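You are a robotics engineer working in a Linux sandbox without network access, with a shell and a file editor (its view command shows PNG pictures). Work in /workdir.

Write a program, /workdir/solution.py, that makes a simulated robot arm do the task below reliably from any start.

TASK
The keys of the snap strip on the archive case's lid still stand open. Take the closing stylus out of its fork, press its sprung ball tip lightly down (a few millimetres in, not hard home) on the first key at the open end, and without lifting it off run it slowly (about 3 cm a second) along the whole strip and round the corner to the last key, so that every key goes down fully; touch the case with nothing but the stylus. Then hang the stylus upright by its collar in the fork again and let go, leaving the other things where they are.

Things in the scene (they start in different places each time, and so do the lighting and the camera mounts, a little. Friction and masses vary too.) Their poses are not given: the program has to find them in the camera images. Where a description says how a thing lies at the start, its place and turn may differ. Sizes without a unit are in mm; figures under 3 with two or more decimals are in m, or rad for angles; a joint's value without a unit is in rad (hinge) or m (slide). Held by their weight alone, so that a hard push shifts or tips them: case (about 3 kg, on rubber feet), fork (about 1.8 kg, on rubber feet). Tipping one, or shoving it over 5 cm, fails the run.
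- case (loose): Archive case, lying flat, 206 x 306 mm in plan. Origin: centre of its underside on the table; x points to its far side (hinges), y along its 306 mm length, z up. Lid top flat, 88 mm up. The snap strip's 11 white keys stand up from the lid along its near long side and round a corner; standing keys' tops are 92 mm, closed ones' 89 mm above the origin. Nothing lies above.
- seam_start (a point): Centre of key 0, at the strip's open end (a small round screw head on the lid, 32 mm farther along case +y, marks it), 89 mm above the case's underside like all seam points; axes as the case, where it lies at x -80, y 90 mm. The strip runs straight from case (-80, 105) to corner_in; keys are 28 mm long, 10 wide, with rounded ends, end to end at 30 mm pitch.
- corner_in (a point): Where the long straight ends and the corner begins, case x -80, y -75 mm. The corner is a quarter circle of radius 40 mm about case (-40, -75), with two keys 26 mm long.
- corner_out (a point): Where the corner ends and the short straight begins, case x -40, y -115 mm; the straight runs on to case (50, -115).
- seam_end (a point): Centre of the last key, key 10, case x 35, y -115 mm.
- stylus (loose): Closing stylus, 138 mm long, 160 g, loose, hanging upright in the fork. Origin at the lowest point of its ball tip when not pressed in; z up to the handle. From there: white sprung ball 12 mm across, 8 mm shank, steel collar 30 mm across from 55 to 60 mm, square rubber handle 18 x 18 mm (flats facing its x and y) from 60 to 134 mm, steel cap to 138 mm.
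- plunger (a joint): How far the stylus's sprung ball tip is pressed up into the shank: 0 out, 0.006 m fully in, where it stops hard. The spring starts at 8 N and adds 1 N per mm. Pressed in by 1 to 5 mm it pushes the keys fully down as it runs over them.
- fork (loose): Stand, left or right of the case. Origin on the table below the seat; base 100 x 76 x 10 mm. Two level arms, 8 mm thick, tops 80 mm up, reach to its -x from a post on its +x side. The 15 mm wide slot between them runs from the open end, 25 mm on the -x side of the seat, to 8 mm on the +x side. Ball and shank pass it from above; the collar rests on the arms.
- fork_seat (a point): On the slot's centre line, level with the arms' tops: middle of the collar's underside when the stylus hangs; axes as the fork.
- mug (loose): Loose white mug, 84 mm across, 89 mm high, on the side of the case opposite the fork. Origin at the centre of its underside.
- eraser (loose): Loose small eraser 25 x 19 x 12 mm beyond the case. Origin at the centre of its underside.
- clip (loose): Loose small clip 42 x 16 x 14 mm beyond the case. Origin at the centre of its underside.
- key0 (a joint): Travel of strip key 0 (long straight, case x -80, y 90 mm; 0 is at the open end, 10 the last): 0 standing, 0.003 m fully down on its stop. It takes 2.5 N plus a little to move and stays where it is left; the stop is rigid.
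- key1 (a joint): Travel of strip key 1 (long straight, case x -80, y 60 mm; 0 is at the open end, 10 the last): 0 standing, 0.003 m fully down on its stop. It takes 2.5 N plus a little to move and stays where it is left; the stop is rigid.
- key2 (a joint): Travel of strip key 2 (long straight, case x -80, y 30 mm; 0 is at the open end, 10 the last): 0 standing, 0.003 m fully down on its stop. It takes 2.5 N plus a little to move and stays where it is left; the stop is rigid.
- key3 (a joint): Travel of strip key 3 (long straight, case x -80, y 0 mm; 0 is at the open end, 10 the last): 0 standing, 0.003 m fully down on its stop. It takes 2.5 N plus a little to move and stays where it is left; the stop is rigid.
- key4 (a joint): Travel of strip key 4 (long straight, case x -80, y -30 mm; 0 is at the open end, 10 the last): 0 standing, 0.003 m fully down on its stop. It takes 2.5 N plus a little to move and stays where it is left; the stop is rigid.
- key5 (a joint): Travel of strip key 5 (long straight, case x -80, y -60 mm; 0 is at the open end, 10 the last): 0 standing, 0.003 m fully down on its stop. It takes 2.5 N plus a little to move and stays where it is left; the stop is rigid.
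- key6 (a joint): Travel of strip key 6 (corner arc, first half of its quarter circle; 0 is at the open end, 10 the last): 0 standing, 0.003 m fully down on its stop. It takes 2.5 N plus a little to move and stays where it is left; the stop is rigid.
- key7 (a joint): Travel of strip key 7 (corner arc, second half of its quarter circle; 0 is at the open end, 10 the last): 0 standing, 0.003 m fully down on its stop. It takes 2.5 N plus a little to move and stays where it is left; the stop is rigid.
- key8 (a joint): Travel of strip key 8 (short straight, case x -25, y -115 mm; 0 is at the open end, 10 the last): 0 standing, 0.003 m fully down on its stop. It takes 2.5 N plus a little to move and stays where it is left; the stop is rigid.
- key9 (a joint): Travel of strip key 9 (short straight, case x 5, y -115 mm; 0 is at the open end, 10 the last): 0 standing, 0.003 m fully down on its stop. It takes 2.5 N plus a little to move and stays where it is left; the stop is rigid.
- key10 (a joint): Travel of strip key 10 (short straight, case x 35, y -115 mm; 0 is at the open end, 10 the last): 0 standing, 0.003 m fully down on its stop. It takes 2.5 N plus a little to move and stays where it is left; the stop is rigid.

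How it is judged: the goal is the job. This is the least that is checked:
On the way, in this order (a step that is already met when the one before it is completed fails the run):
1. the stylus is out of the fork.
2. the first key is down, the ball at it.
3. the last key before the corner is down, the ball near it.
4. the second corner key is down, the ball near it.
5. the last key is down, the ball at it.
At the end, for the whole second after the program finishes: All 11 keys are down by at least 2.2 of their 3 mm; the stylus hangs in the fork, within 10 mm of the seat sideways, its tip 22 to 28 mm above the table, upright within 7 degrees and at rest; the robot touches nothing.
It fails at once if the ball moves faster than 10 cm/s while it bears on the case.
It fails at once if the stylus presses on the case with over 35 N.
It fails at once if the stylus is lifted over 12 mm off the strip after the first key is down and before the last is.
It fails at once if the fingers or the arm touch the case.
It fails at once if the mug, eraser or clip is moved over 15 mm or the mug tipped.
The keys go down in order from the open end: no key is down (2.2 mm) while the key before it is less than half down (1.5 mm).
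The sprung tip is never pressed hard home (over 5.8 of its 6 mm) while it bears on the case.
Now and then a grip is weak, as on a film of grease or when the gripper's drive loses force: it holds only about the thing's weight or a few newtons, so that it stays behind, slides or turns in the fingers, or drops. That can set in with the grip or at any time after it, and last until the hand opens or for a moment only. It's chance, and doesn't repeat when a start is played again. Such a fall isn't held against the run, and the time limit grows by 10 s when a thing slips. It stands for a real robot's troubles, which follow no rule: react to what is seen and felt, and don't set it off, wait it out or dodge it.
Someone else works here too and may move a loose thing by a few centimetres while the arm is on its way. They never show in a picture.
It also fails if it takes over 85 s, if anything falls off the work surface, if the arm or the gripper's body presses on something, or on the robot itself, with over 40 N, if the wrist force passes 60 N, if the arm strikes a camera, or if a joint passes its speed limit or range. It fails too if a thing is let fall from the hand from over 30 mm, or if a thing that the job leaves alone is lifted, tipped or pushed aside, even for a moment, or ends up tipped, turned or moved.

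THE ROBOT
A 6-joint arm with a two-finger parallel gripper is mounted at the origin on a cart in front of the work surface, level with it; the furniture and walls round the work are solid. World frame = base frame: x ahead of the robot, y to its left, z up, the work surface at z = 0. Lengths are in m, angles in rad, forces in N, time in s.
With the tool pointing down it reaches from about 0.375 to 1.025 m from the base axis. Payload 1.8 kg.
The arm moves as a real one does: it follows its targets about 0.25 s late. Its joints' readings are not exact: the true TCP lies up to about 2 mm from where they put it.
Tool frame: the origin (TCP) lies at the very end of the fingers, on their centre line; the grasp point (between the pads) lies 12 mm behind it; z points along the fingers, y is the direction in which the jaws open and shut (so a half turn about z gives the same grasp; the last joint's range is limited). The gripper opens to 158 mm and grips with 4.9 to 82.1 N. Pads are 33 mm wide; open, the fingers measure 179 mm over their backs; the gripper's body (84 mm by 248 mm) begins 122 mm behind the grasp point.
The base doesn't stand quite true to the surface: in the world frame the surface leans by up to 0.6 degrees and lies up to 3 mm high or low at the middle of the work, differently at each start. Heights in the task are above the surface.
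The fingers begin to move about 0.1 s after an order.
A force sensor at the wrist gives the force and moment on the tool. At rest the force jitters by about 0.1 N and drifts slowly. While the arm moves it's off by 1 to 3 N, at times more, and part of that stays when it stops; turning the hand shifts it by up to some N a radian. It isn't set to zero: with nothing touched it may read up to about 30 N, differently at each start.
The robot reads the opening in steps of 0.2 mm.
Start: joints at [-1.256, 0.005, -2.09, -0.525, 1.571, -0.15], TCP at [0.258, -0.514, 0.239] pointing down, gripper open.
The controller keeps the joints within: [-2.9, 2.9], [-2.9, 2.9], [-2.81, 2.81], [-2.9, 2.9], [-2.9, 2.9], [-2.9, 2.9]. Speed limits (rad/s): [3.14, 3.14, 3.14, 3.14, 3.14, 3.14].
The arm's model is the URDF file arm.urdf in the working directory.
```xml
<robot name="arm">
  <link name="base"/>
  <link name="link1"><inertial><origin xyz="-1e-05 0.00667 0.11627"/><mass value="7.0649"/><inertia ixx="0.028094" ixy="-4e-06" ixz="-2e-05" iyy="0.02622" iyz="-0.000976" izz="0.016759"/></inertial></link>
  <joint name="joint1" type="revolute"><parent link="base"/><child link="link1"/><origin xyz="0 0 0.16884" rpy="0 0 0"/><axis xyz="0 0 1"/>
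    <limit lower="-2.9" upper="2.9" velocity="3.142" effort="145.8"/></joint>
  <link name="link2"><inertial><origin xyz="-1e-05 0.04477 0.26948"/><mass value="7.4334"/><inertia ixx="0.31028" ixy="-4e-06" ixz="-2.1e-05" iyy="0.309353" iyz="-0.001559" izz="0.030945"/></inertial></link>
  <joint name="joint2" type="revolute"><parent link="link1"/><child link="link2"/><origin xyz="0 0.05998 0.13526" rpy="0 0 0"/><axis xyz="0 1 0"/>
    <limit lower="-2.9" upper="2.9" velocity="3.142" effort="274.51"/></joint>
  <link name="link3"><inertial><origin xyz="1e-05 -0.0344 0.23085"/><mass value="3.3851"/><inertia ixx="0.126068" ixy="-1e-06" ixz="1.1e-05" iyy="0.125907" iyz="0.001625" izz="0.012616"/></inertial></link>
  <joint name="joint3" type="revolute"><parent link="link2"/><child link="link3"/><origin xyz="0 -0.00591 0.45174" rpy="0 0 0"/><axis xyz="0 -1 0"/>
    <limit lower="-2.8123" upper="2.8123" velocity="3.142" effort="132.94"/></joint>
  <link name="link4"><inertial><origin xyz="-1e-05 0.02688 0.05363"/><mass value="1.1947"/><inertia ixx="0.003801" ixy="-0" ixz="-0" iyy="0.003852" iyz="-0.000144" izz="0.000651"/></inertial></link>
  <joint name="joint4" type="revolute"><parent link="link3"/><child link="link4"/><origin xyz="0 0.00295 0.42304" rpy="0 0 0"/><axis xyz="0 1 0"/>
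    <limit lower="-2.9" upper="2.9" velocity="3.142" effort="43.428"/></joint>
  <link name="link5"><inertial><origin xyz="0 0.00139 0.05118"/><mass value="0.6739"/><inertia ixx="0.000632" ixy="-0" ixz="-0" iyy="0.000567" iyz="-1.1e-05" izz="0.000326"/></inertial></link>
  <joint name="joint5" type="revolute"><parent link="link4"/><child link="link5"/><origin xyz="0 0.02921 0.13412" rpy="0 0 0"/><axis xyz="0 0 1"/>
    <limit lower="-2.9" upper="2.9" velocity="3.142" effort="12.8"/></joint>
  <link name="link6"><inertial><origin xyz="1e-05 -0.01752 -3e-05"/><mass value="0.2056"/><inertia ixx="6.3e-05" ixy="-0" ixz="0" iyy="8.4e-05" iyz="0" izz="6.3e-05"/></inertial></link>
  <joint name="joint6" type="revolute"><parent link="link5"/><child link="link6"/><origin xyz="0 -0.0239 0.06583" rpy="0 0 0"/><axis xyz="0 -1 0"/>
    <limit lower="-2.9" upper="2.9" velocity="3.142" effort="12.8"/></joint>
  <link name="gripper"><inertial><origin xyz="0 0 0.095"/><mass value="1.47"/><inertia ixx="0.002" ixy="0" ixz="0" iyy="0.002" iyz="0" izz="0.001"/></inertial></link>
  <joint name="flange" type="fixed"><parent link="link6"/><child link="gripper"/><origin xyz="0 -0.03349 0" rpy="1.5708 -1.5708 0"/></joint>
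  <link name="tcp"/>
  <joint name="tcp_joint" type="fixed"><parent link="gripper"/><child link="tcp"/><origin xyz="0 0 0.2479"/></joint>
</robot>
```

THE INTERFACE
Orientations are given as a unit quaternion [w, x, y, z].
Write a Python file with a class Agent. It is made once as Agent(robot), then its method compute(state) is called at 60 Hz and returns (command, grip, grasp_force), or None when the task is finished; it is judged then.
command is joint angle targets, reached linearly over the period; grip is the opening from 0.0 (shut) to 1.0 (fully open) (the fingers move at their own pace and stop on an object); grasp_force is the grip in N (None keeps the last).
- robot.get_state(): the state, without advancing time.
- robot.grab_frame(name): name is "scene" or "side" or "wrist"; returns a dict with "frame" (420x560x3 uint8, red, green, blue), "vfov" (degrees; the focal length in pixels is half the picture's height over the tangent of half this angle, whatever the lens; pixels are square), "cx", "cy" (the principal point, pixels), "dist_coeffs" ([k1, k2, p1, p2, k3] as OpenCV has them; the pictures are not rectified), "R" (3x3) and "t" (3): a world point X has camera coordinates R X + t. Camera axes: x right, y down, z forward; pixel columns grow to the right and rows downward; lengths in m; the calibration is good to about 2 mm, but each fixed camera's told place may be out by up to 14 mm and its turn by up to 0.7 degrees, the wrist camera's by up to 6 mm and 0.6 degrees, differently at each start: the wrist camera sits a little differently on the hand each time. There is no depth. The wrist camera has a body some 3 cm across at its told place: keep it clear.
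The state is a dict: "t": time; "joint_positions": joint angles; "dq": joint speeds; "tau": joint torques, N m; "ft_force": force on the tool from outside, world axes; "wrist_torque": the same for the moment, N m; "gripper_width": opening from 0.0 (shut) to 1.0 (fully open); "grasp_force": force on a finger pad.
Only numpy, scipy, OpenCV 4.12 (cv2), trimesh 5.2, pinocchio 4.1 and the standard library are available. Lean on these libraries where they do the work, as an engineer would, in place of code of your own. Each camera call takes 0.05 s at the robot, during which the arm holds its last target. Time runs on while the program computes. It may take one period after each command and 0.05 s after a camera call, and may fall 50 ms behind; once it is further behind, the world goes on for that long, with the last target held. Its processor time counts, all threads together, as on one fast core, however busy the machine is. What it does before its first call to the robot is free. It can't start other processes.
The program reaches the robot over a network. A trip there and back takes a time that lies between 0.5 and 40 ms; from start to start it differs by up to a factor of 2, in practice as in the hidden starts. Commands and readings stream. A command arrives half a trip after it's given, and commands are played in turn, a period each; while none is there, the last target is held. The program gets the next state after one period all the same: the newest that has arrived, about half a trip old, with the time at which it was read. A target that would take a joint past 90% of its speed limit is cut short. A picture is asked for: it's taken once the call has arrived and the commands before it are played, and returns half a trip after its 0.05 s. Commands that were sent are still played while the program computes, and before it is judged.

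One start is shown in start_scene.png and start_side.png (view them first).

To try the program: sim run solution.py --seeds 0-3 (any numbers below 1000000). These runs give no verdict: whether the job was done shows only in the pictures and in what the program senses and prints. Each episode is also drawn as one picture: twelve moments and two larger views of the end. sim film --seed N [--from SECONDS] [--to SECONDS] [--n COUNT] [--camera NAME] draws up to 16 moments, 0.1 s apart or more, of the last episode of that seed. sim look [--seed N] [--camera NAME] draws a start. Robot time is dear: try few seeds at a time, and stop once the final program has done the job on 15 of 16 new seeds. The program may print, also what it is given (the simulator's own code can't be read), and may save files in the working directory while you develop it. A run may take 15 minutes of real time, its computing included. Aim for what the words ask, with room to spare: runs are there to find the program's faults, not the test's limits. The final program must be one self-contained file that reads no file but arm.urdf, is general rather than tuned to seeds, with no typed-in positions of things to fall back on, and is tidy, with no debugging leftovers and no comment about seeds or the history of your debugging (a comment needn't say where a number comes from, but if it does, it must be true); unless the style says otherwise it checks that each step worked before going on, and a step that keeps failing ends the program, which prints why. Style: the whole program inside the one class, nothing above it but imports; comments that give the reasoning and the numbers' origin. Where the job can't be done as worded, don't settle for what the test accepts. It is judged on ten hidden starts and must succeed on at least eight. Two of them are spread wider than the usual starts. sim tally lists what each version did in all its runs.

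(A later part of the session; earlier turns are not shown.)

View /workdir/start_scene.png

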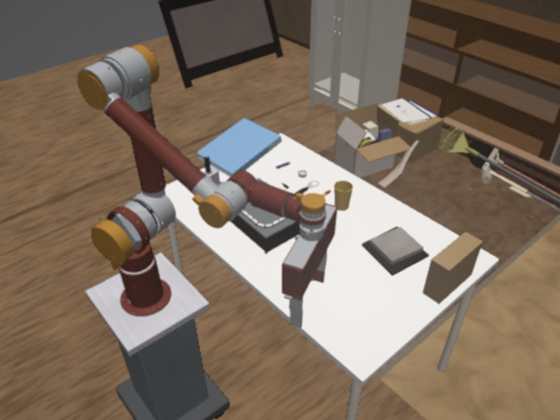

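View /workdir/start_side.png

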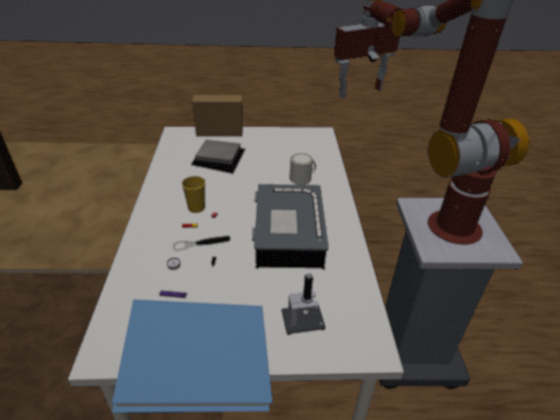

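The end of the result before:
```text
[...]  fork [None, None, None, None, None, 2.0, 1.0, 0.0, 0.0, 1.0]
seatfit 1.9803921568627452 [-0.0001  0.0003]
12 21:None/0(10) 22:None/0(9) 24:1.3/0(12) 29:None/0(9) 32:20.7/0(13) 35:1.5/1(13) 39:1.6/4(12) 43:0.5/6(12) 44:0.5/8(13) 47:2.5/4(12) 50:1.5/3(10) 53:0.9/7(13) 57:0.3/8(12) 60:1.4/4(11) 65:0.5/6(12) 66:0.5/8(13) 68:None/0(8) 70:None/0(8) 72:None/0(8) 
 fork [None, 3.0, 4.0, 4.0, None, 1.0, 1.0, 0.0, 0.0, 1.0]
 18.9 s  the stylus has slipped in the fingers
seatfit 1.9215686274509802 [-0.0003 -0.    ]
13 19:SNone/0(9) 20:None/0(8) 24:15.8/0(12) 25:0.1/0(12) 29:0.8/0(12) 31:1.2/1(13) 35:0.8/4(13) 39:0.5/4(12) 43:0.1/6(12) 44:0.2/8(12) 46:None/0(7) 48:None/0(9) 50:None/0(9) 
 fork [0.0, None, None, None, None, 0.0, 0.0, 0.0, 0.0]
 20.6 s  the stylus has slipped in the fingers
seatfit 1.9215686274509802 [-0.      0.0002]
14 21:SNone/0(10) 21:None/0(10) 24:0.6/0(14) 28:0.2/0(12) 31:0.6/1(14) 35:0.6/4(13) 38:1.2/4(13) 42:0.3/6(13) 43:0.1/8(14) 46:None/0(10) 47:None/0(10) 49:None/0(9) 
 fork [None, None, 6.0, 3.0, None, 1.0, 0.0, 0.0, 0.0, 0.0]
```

```bash
cd /workdir; python3 - <<'E'
from lib import *
V=load(10)['views'];a,w=at(V[-2])
o=a.fit_outlines
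def f(*x): r=o(*x);print(r[1],(r[0]-a.fork)[:3,3]);return r
a.fit_outlines=f;a.fit_fork(w,a.fork,lift=0.)
s=open('solution.py').read()
def sub(a,b):
    global s
    assert s.count(a)==1,a
    s=s.replace(a,b)
sub("""        fit = least_squares(lambda p: np.r_[self.key_errors(seen, self.case @ self.pose(p[0], p[1], rz=p[2])), 10 * p[2]],
                            np.zeros(3), method="lm")
""","""        fit = least_squares(lambda p: self.key_errors(seen, self.case @ self.pose(p[0], p[1], rz=p[2])), np.zeros(3))
""")
sub('''    def fit_fork(self, view, guess, lift=0.001):
        """The fork's pose near guess and how well it fits, or (None, 0). lift is the prior spread of its height."""
''','''    def fit_fork(self, view, guess, hidden=False):
        """The fork's pose near guess and how well it fits, or (None, 0).

        When the hand hides much of it, its height is kept and its base alone has to fit.
        """
''')
sub("""        fork, support = self.fit_outlines(view, lambda p: guess @ self.pose(*p[:3], rz=p[3]),
                                          np.array([0.02, 0.02, lift, 0.3]), parts, self.in_the_way(view), (10, 6, 3, 2))
""","""        spread = np.array([0.02, 0.02, 0.0 if hidden else 0.001, 0.3])
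        fork, support = self.fit_outlines(view, lambda p: guess @ self.pose(*p[:3], rz=p[3]), spread, parts,
                                          self.in_the_way(view), (10, 6, 3, 2))
""")
sub("and support[1] > 0.5 and abs(fork","and (hidden or support[1] > 0.5) and abs(fork")
sub("lift=0.0)","hidden=True)")
open('solution.py','w').write(s)
E
sed -i 's/lift=0\.)/hidden=True)/' t10.py; python3 t10.py 10 12 13; python3 chk.py && cat solution.py tail.py > dev.py && sim run dev.py --seeds 9-12 | cut -c1-260
```

```text
[1.     0.4902] [-0.0003 -0.      0.    ]
seatfit 1.4901960784313726 [0.     0.0001]
10 19:None/0(11) 20:None/0(9) 24:0.5/0(12) 27:0.9/0(11) 30:0.9/1(13) 33:0.8/4(13) 36:0.4/4(12) 41:0.4/6(13) 41:0.3/8(13) 43:None/0(9) 45:None/0(8) 47:None/0(8) 
 fork [1.0, None, None, None, None, 0.0, 0.0, 0.0, 0.0]
seatfit 1.9803921568627452 [-0.0001  0.0003]
12 21:None/0(10) 22:None/0(8) 24:1.3/0(12) 29:None/0(9) 32:20.7/0(12) 35:1.5/1(13) 39:1.6/4(12) 43:0.5/6(13) 44:0.5/8(15) 47:2.5/4(14) 50:1.5/3(11) 53:0.9/7(13) 57:0.3/8(13) 60:1.4/4(11) 65:0.5/6(13) 66:0.5/8(13) 68:None/0(8) 70:None/0(8) 72:None/0(8) 
 fork [None, 3.0, 4.0, 4.0, None, 1.0, 1.0, 0.0, 0.0, 1.0]
 18.9 s  the stylus has slipped in the fingers
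seatfit 1.9215686274509802 [-0.0003 -0.    ]
13 19:SNone/0(10) 20:None/0(8) 24:15.8/0(13) 25:0.1/0(13) 29:0.8/0(12) 31:1.2/1(13) 35:0.8/4(14) 39:0.5/4(12) 43:0.1/6(12) 44:0.2/8(12) 46:None/0(8) 48:None/0(8) 50:None/0(8) 
 fork [0.0, None, None, None, None, 0.0, 0.0, 0.0, 0.0]
undefined set() unused ['compute']
seed 9: ran (64.96 s, 2.07 s of it while the program computed)
  peaks (forces smoothed over 0.04 s; joint_speed as a share of its limit): {'wrist_N': 11.39, 'joint_speed': 0.64}; upsets: ['case was moved 22 mm at 27.5 s']
  printed:
    d/r016.pkl
     27.7 s  .. case shift None
     27.7 s  the case has been moved
     29.9 s  .. case shift None
     31.3 s  .. case shift 0.022654864031349434
     63.1 s  .. hanging [[0.005, -0.0015], [0.0011, 0.0002]]
     63.1 s  done: all keys are seen down and the stylus hangs in the fork
seed 10: ran (58.11 s, 2.0 s of it while the program computed)
  peaks (forces smoothed over 0.04 s; joint_speed as a share of its limit): {'wrist_N': 11.49, 'joint_speed': 0.65}
  printed:
    d/r015.pkl
     56.4 s  .. hanging [[0.0104, -0.005], [0.0007, 0.0015]]
     56.4 s  done: all keys are seen down and the stylus hangs in the fork
seed 11: ran (57.85 s, 2.08 s of it while the program computed)
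  peaks (forces smoothed over 0.04 s; joint_speed as a share of its limit): {'wrist_N': 11.56, 'joint_speed': 0.65}
  printed:
    d/r018.pkl
     56.1 s  .. hanging [[0.0029, 0.0004], [0.0008, 0.0002]]
     56.1 s  done: all keys are seen down and the stylus hangs in the fork
seed 12: ran (55.9 s, 1.83 s of it while the program computed)
  peaks (forces smoothed over 0.04 s; joint_speed as a share of its limit): {'wrist_N': 10.8, 'joint_speed': 0.63}
  printed:
    d/r017.pkl
     54.1 s  .. hanging [[-0.0018, -0.0008], [0.0012, -0.0004]]
     54.1 s  done: all keys are seen down and the stylus hangs in the fork
seed 9 drawn, picture: /workdir/pics/film_21_9.png
seed 10 drawn, picture: /workdir/pics/film_21_10.png
seed 11 drawn, picture: /workdir/pics/film_21_11.png
seed 12 drawn, picture: /workdir/pics/film_21_12.png
4 run
```

```bash
cd /workdir; cat > exp.py <<'E'
_B2=Agent
class Agent(_B2):
    def take(s):
        yield from s.reach_stylus()
        yield from s.grip_stylus()
        w=s.width();s.GRIP_FORCE=4.9;yield from s.wait(.5);print(w,s.width(),s.state['grasp_force'])
        for o in np.arange(.0140,.0186,.0003):
            s.opening=o;yield from s.wait(.35);s.slipped(s.look());print(round(o,4),round(s.width(),4),round(s.state['grasp_force'],2))
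        raise s.Stop('x')
E
cat solution.py tail.py exp.py > dev.py; sim run dev.py --seeds 12 | cut -c1-200
```

```text
seed 12: ran (28.47 s, 0.99 s of it while the program computed)
  peaks (forces smoothed over 0.04 s; joint_speed as a share of its limit): {'wrist_N': 4.71, 'joint_speed': 0.63}
  printed:
    d/r019.pkl
    0.01756934380542184 0.018031694958196096 4.8930589109659195
    0.014 0.018 4.89
    0.0143 0.018 4.89
    0.0146 0.018 4.89
    0.0149 0.018 4.89
    0.0152 0.018 4.89
    0.0155 0.018 4.89
    0.0158 0.018 4.89
    0.0161 0.018 4.89
    0.0164 0.018 4.89
    0.0167 0.018 4.89
    0.017 0.018 4.89
    0.0173 0.018 4.89
    0.0176 0.018 4.89
    0.0179 0.018 3.72
     26.6 s  the stylus has slipped in the fingers
     26.6 s  .. held [ -0.6  -0.  -70. ] pitch 1.0
    0.0182 0.0183 0.0
    0.0185 0.0185 0.0
     27.0 s  stopped: x
seed 12 drawn, picture: /workdir/pics/film_22_12.png
1 run
```

```bash
cd /workdir; cat > fault.py <<'E'
_B3=Agent
class Agent(_B3):
    """Test harness: PLAN = [(method, delay, pad force, duration or None, hidden)]"""
    _plan=None;_on=None
    def _arm(s,name):
        if s._plan is None: s._plan=[list(p) for p in PLAN];s._due=[]
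        for p in s._plan:
            if p[0]==name: s._due.append((s.state['t']+p[1],)+tuple(p[2:]));p[0]=None;break
    def fit_held(s,v,**k):
        if k: s._arm('grip')
        return super().fit_held(v,**k)
    def clear_the_lid(s): s._arm('rise');return super().clear_the_lid()
    def hover(s,*a): s._arm('hover');return super().hover(*a)
    def stroke(s,*a): s._arm('stroke');return super().stroke(*a)
    def lift_off(s): s._arm('lift');return super().lift_off()
    def hang(s): s._arm('hang');return super().hang()
    def enter_fork(s): s._arm('enter');return super().enter_fork()
    def compute(s,st):
        s._arm('')
        if s._due and st['t']>s._due[0][0]: s._on=s._due.pop(0);s.say('## fault %s'%(s._on,))
        if s._on and s._on[3]: st=dict(st,grasp_force=60.)
        r=super().compute(st)
        if s._on and (s.opening>.019 or (s._on[2] and st['t']>s._on[0]+s._on[2])): s._on=None;s.say('## fault over')
        if s._on and r: return r[0],(.01802-s._on[1]/31000)/.158,(60. if s._on[3] else 4.9)
        return r
E
mk(){ (cat solution.py tail.py; echo "PLAN=$2"; cat fault.py) > $1; }
mk f1.py "[('grip',0,.4,None,True),('stroke',3,1.5,None,False),('hang',1.0,.1,.22,True)]"
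mk f2.py "[('rise',0,1.6,None,True),('stroke',9,.5,None,True)]"
mk f3.py "[('hover',.3,.1,.2,True),('lift',0,.5,None,True)]"
for i in 1 2 3; do sim run f$i.py --seeds $((12+i)) | cut -c1-200; done
```

```text
seed 13: ran (81.58 s, 2.31 s of it while the program computed)
  peaks (forces smoothed over 0.04 s; joint_speed as a share of its limit): {'wrist_N': 10.97, 'joint_speed': 0.64}; upsets: ['case was moved 32 mm at 39.6 s']
  printed:
    d/r020.pkl
     18.8 s  ## fault (18.7583, 0.4, None, True)
     19.5 s  the stylus has slipped in the fingers
     19.5 s  .. held [ -0.8   0.2 -76.8] pitch 0.1
     21.1 s  the grip did not hold; gripping again
     21.1 s  ## fault over
     27.5 s  the stylus has slipped in the fingers
     27.5 s  .. held [ -0.3   0.2 -71.2] pitch -0.3
     30.3 s  the grip did not hold; gripping again
     41.2 s  .. case shift None
     42.7 s  .. case shift 0.03238163785984731
     51.6 s  ## fault (51.6167, 1.5, None, False)
     51.6 s  the grip has given way on the strip
     52.3 s  .. held [ -0.1   0.1 -64.6] pitch -0.4
     52.9 s  gripping afresh on the strip
     52.9 s  ## fault over
     53.6 s  .. held [ -0.4   0.3 -65.8] pitch -0.1
     59.0 s  the grip has given way on the strip
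     60.4 s  .. held [ -2.5  -0.2 -66.8] pitch 1.0
     61.0 s  gripping afresh on the strip
     71.5 s  ## fault (71.55, 0.1, 0.22, True)
     71.8 s  ## fault over
     73.5 s  the stylus has slipped in the fingers
     73.5 s  .. held [  3.4   0.1 -97. ] pitch -0.2
     80.1 s  stopped: the collar does not meet the fork's arms
seed 13 drawn, picture: /workdir/pics/film_23_13.png
1 run
seed 14: ran (66.45 s, 2.42 s of it while the program computed)
  peaks (forces smoothed over 0.04 s; joint_speed as a share of its limit): {'wrist_N': 11.99, 'joint_speed': 0.63}
  printed:
    d/r021.pkl
     22.5 s  ## fault (22.5, 1.6, None, True)
     28.8 s  the stylus has slipped in the fingers
     28.8 s  .. held [ -2.3  -0.1 -64.8] pitch 0.3
     29.7 s  .. held [ -3.8  -1.3 -65. ] pitch 1.3
     30.3 s  gripping afresh on the strip
     30.3 s  ## fault over
     40.6 s  ## fault (40.575, 0.5, None, True)
     44.2 s  the stylus has slipped in the fingers
     44.2 s  .. held [ -3.7  -0.8 -64.3] pitch 1.0
     44.8 s  .. held [ -2.6  -0.5 -64.4] pitch -0.2
     45.4 s  gripping afresh on the strip
     45.4 s  ## fault over
     59.9 s  the stylus has slipped in the fingers
     59.9 s  .. held [ -1.5  -0.5 -62.5] pitch -0.7
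     64.7 s  .. hanging [[-0.0061, 0.0004], [0.0026, -0.0022]]
     64.7 s  done: all keys are seen down and the stylus hangs in the fork
seed 14 drawn, picture: /workdir/pics/film_24_14.png
1 run
seed 15: ran (67.89 s, 2.14 s of it while the program computed)
  peaks (forces smoothed over 0.04 s; joint_speed as a share of its limit): {'wrist_N': 11.55, 'joint_speed': 0.63}
  printed:
    d/r022.pkl
     21.8 s  ## fault (21.775000000000002, 0.1, 0.2, True)
     22.0 s  ## fault over
     40.7 s  ## fault (40.7167, 0.5, None, True)
     42.4 s  the stylus has slipped in the fingers
     42.4 s  .. held [ -0.7  -0.1 -70.8] pitch 0.1
     43.4 s  .. held [ -1.4  -0.3 -74.2] pitch 0.1
     46.7 s  the stylus has slipped in the fingers
     46.7 s  .. held [ -0.9  -0.1 -76.9] pitch 0.1
     49.4 s  .. held [  0.2   0.3 -75. ] pitch -1.3
     50.1 s  .. held [ -3.3  -0.2 -72.2] pitch 0.6
     50.5 s  .. held [ -4.9  -0.3 -72.3] pitch 2.7
     51.0 s  .. held [ -0.1   0.  -70.5] pitch -0.8
     52.2 s  .. held [ -1.6  -0.9 -70.9] pitch 0.3
     55.0 s  the stylus has slipped in the fingers
     55.0 s  .. held [ -4.   -0.3 -98.5] pitch 2.5
     55.9 s  .. held [  -3.3   -0.5 -128. ] pitch 2.2
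     56.7 s  .. held None
     59.2 s  .. held None
     60.8 s  .. held None
     62.8 s  .. held None
     66.3 s  .. held None
     66.3 s  stopped: the collar does not meet the fork's arms
seed 15 drawn, picture: /workdir/pics/film_25_15.png
1 run
```

```bash
cd /workdir; python3 - <<'E'
from lib import *
ims=[]
for n,ts in ((20,(26.6,27.5,52.3,53.6,73.5)),(22,(19,40.6,42.4,43.4,45.8,52.2,55.9))):
    R=load(n)['raw']
    for t in ts:
        _,t,f=min(R,key=lambda r:abs(r[1]-t))
        im=cv2.resize(f['frame'][180:340,225:385,::-1],(480,480),interpolation=cv2.INTER_CUBIC);cv2.putText(im,'%d %.1f'%(n,t),(5,470),0,.7,(0,255,0));ims.append(im)
grid(ims,4,'m2.png')
E
python3 pl.py 20 45 68
```

View /workdir/m2.png

View /workdir/p.png

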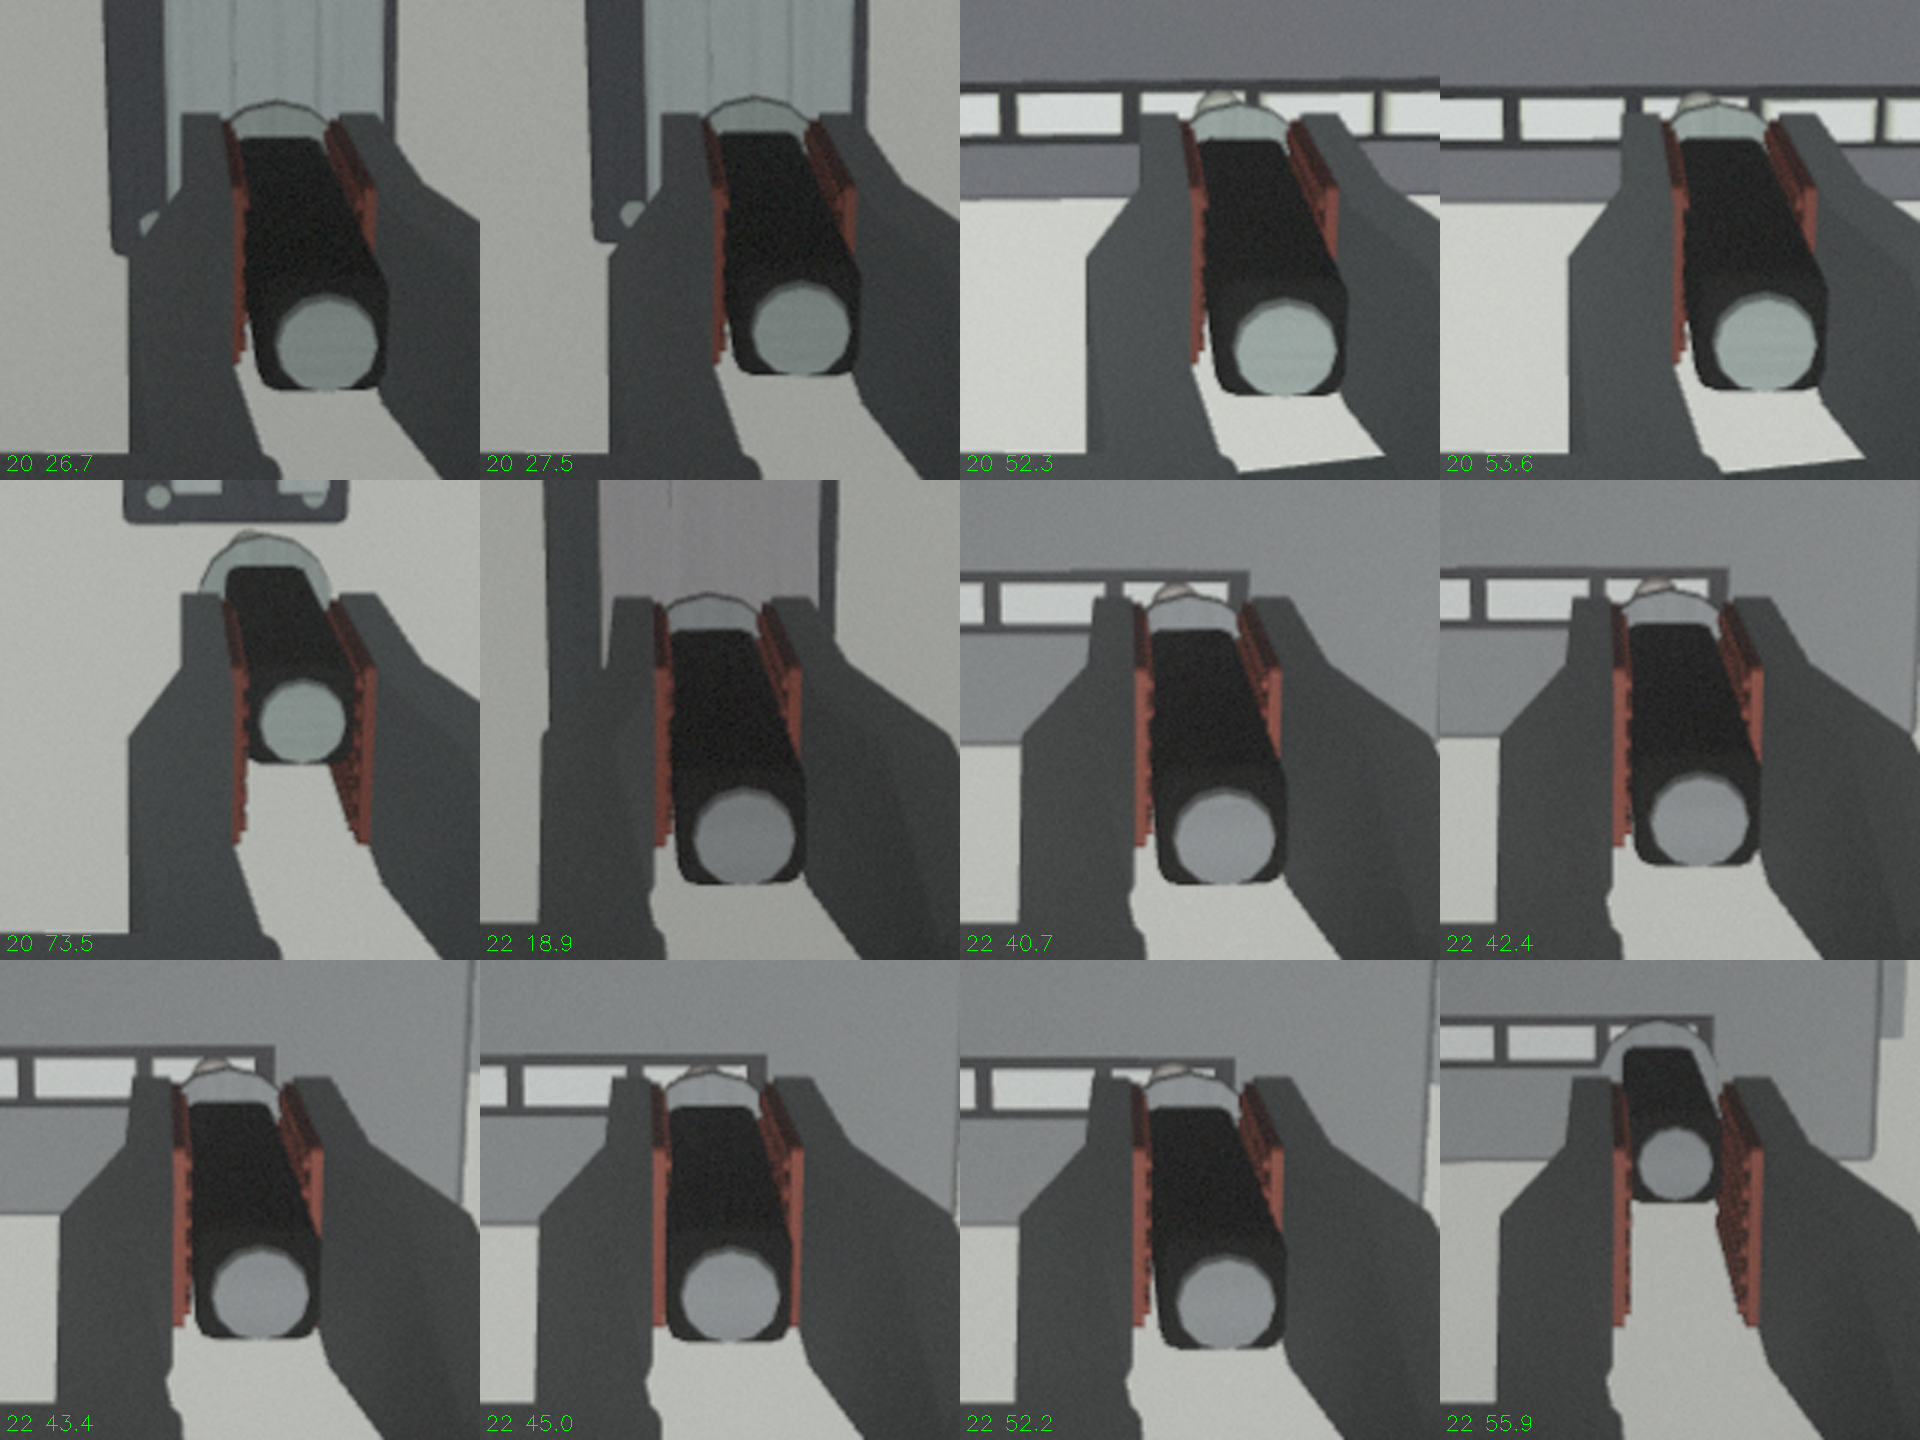

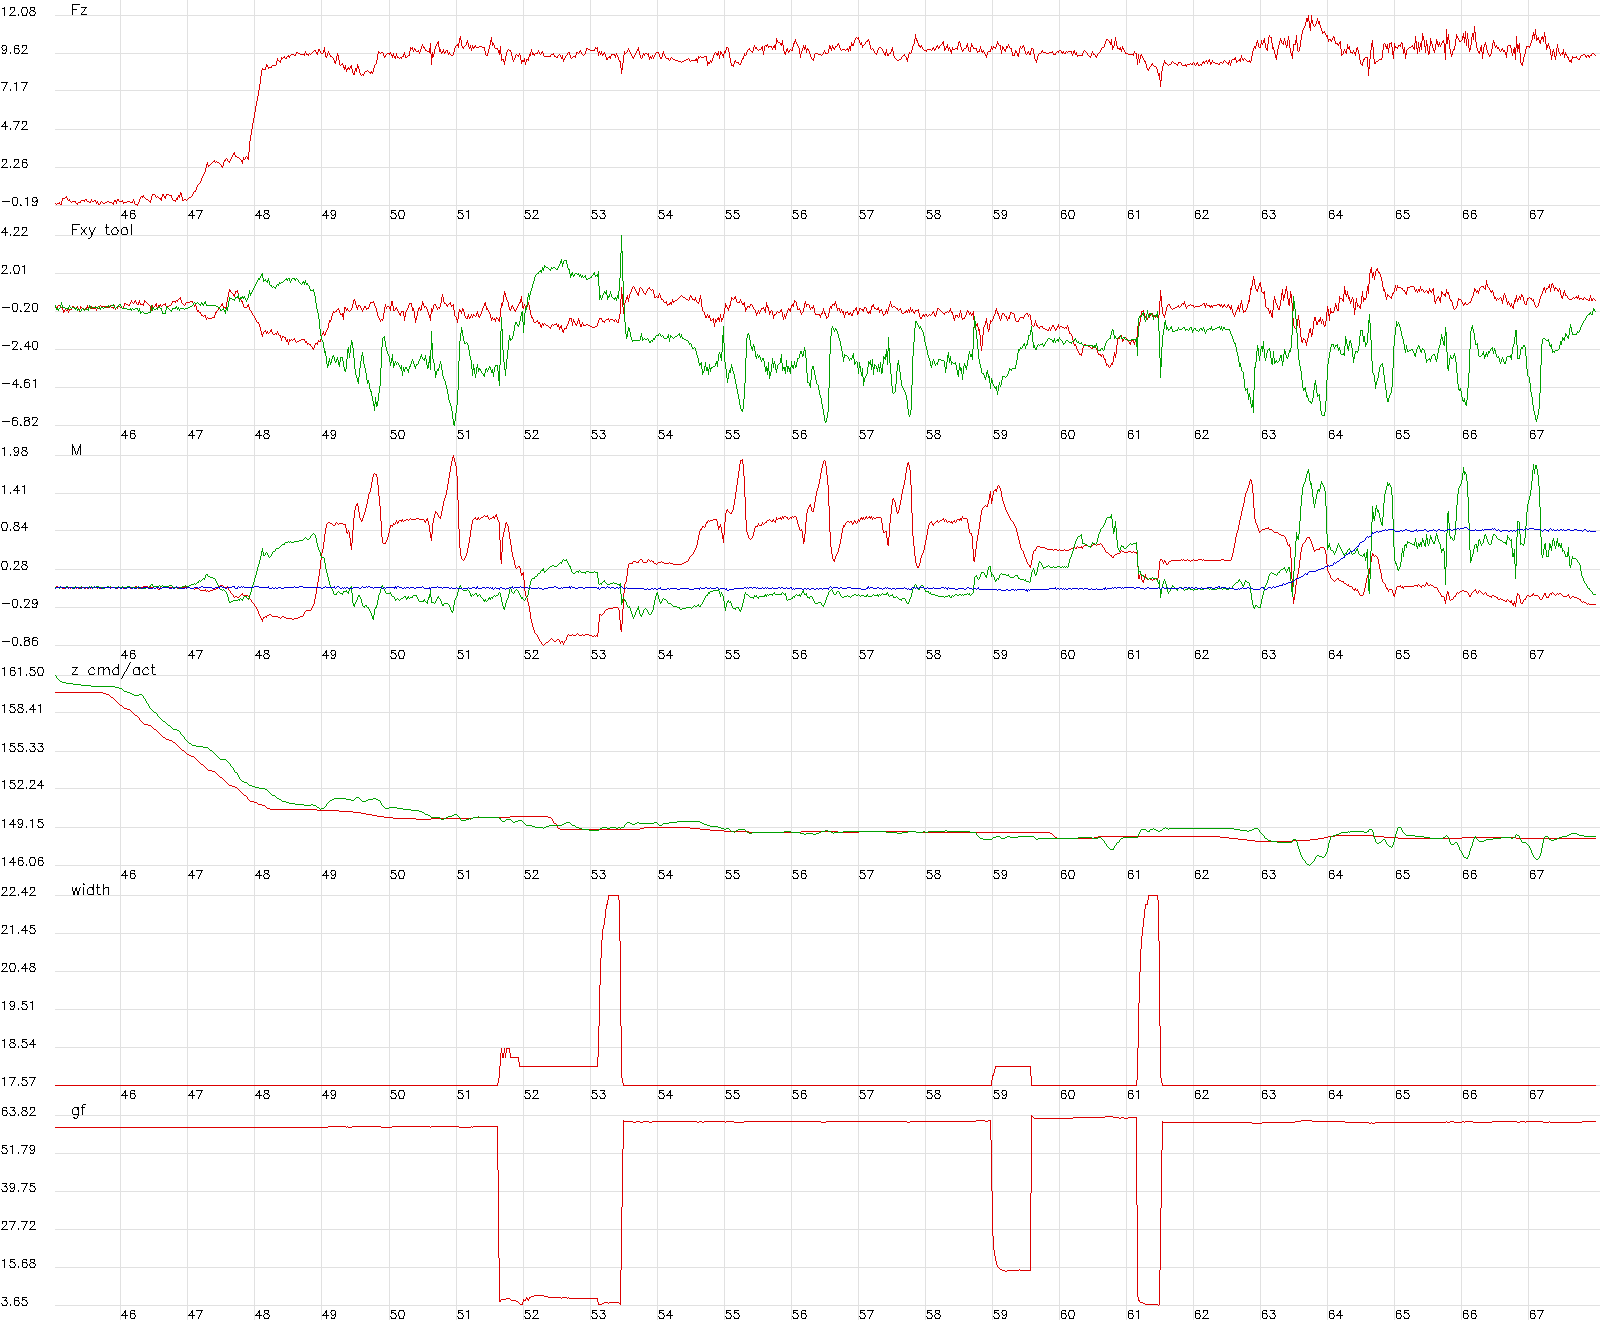

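```bash
cd /workdir; cat > scan.py <<'E'
from lib import *
import sys
for n in map(int,sys.argv[1:]):
    try: L=load(n)['log']
    except Exception: continue
    t=np.array([l['t'] for l in L]);gf=np.array([l['grasp_force'] for l in L]);o=np.array([l['opening'] for l in L]);w=np.array([l['gripper_width'] for l in L])*158
    shut=np.convolve(o<.001,np.ones(20))[:len(o)]==20;low=shut&(gf<50);e=np.flatnonzero(np.diff(np.r_[0,low,0]));g=np.flatnonzero(np.diff(np.r_[0,shut,0]))
    print(n,'grips',t[g[::2]].round(1),'dips',[(float(t[a].round(1)),float((t[b-1]-t[a]).round(2)),float(gf[a:b].min().round(1)),float(w[a:b].max().round(1))) for a,b in zip(e[::2],e[1::2])])
E
python3 scan.py $(seq 0 22)
```

```text
0 grips [17.6] dips []
1 grips [17.6] dips []
2 grips [15.9] dips []
3 grips [27.1] dips []
4 grips [18.3] dips []
5 grips [17.4] dips []
6 grips [] dips []
7 grips [] dips []
8 grips [] dips []
9 grips [] dips []
10 grips [18.8] dips []
11 grips [20.  32.7 42.1] dips []
12 grips [20.7] dips []
13 grips [18.9] dips []
14 grips [20.6] dips []
15 grips [21.] dips []
16 grips [21.] dips []
17 grips [19.1] dips []
18 grips [20.5] dips []
19 grips [19.1] dips [(20.0, 0.45, 4.7, 18.0)]
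20 grips [18.8 26.7 36.  53.6 61.7] dips [(26.9, 0.22, 15.4, 17.8), (51.6, 1.28, 3.7, 18.5), (59.0, 0.57, 14.4, 18.0), (71.8, 0.1, 0.1, 18.0)]
21 grips [20.9 31.  46.1] dips []
22 grips [18.9] dips [(22.0, 0.1, 8.3, 18.3)]
```

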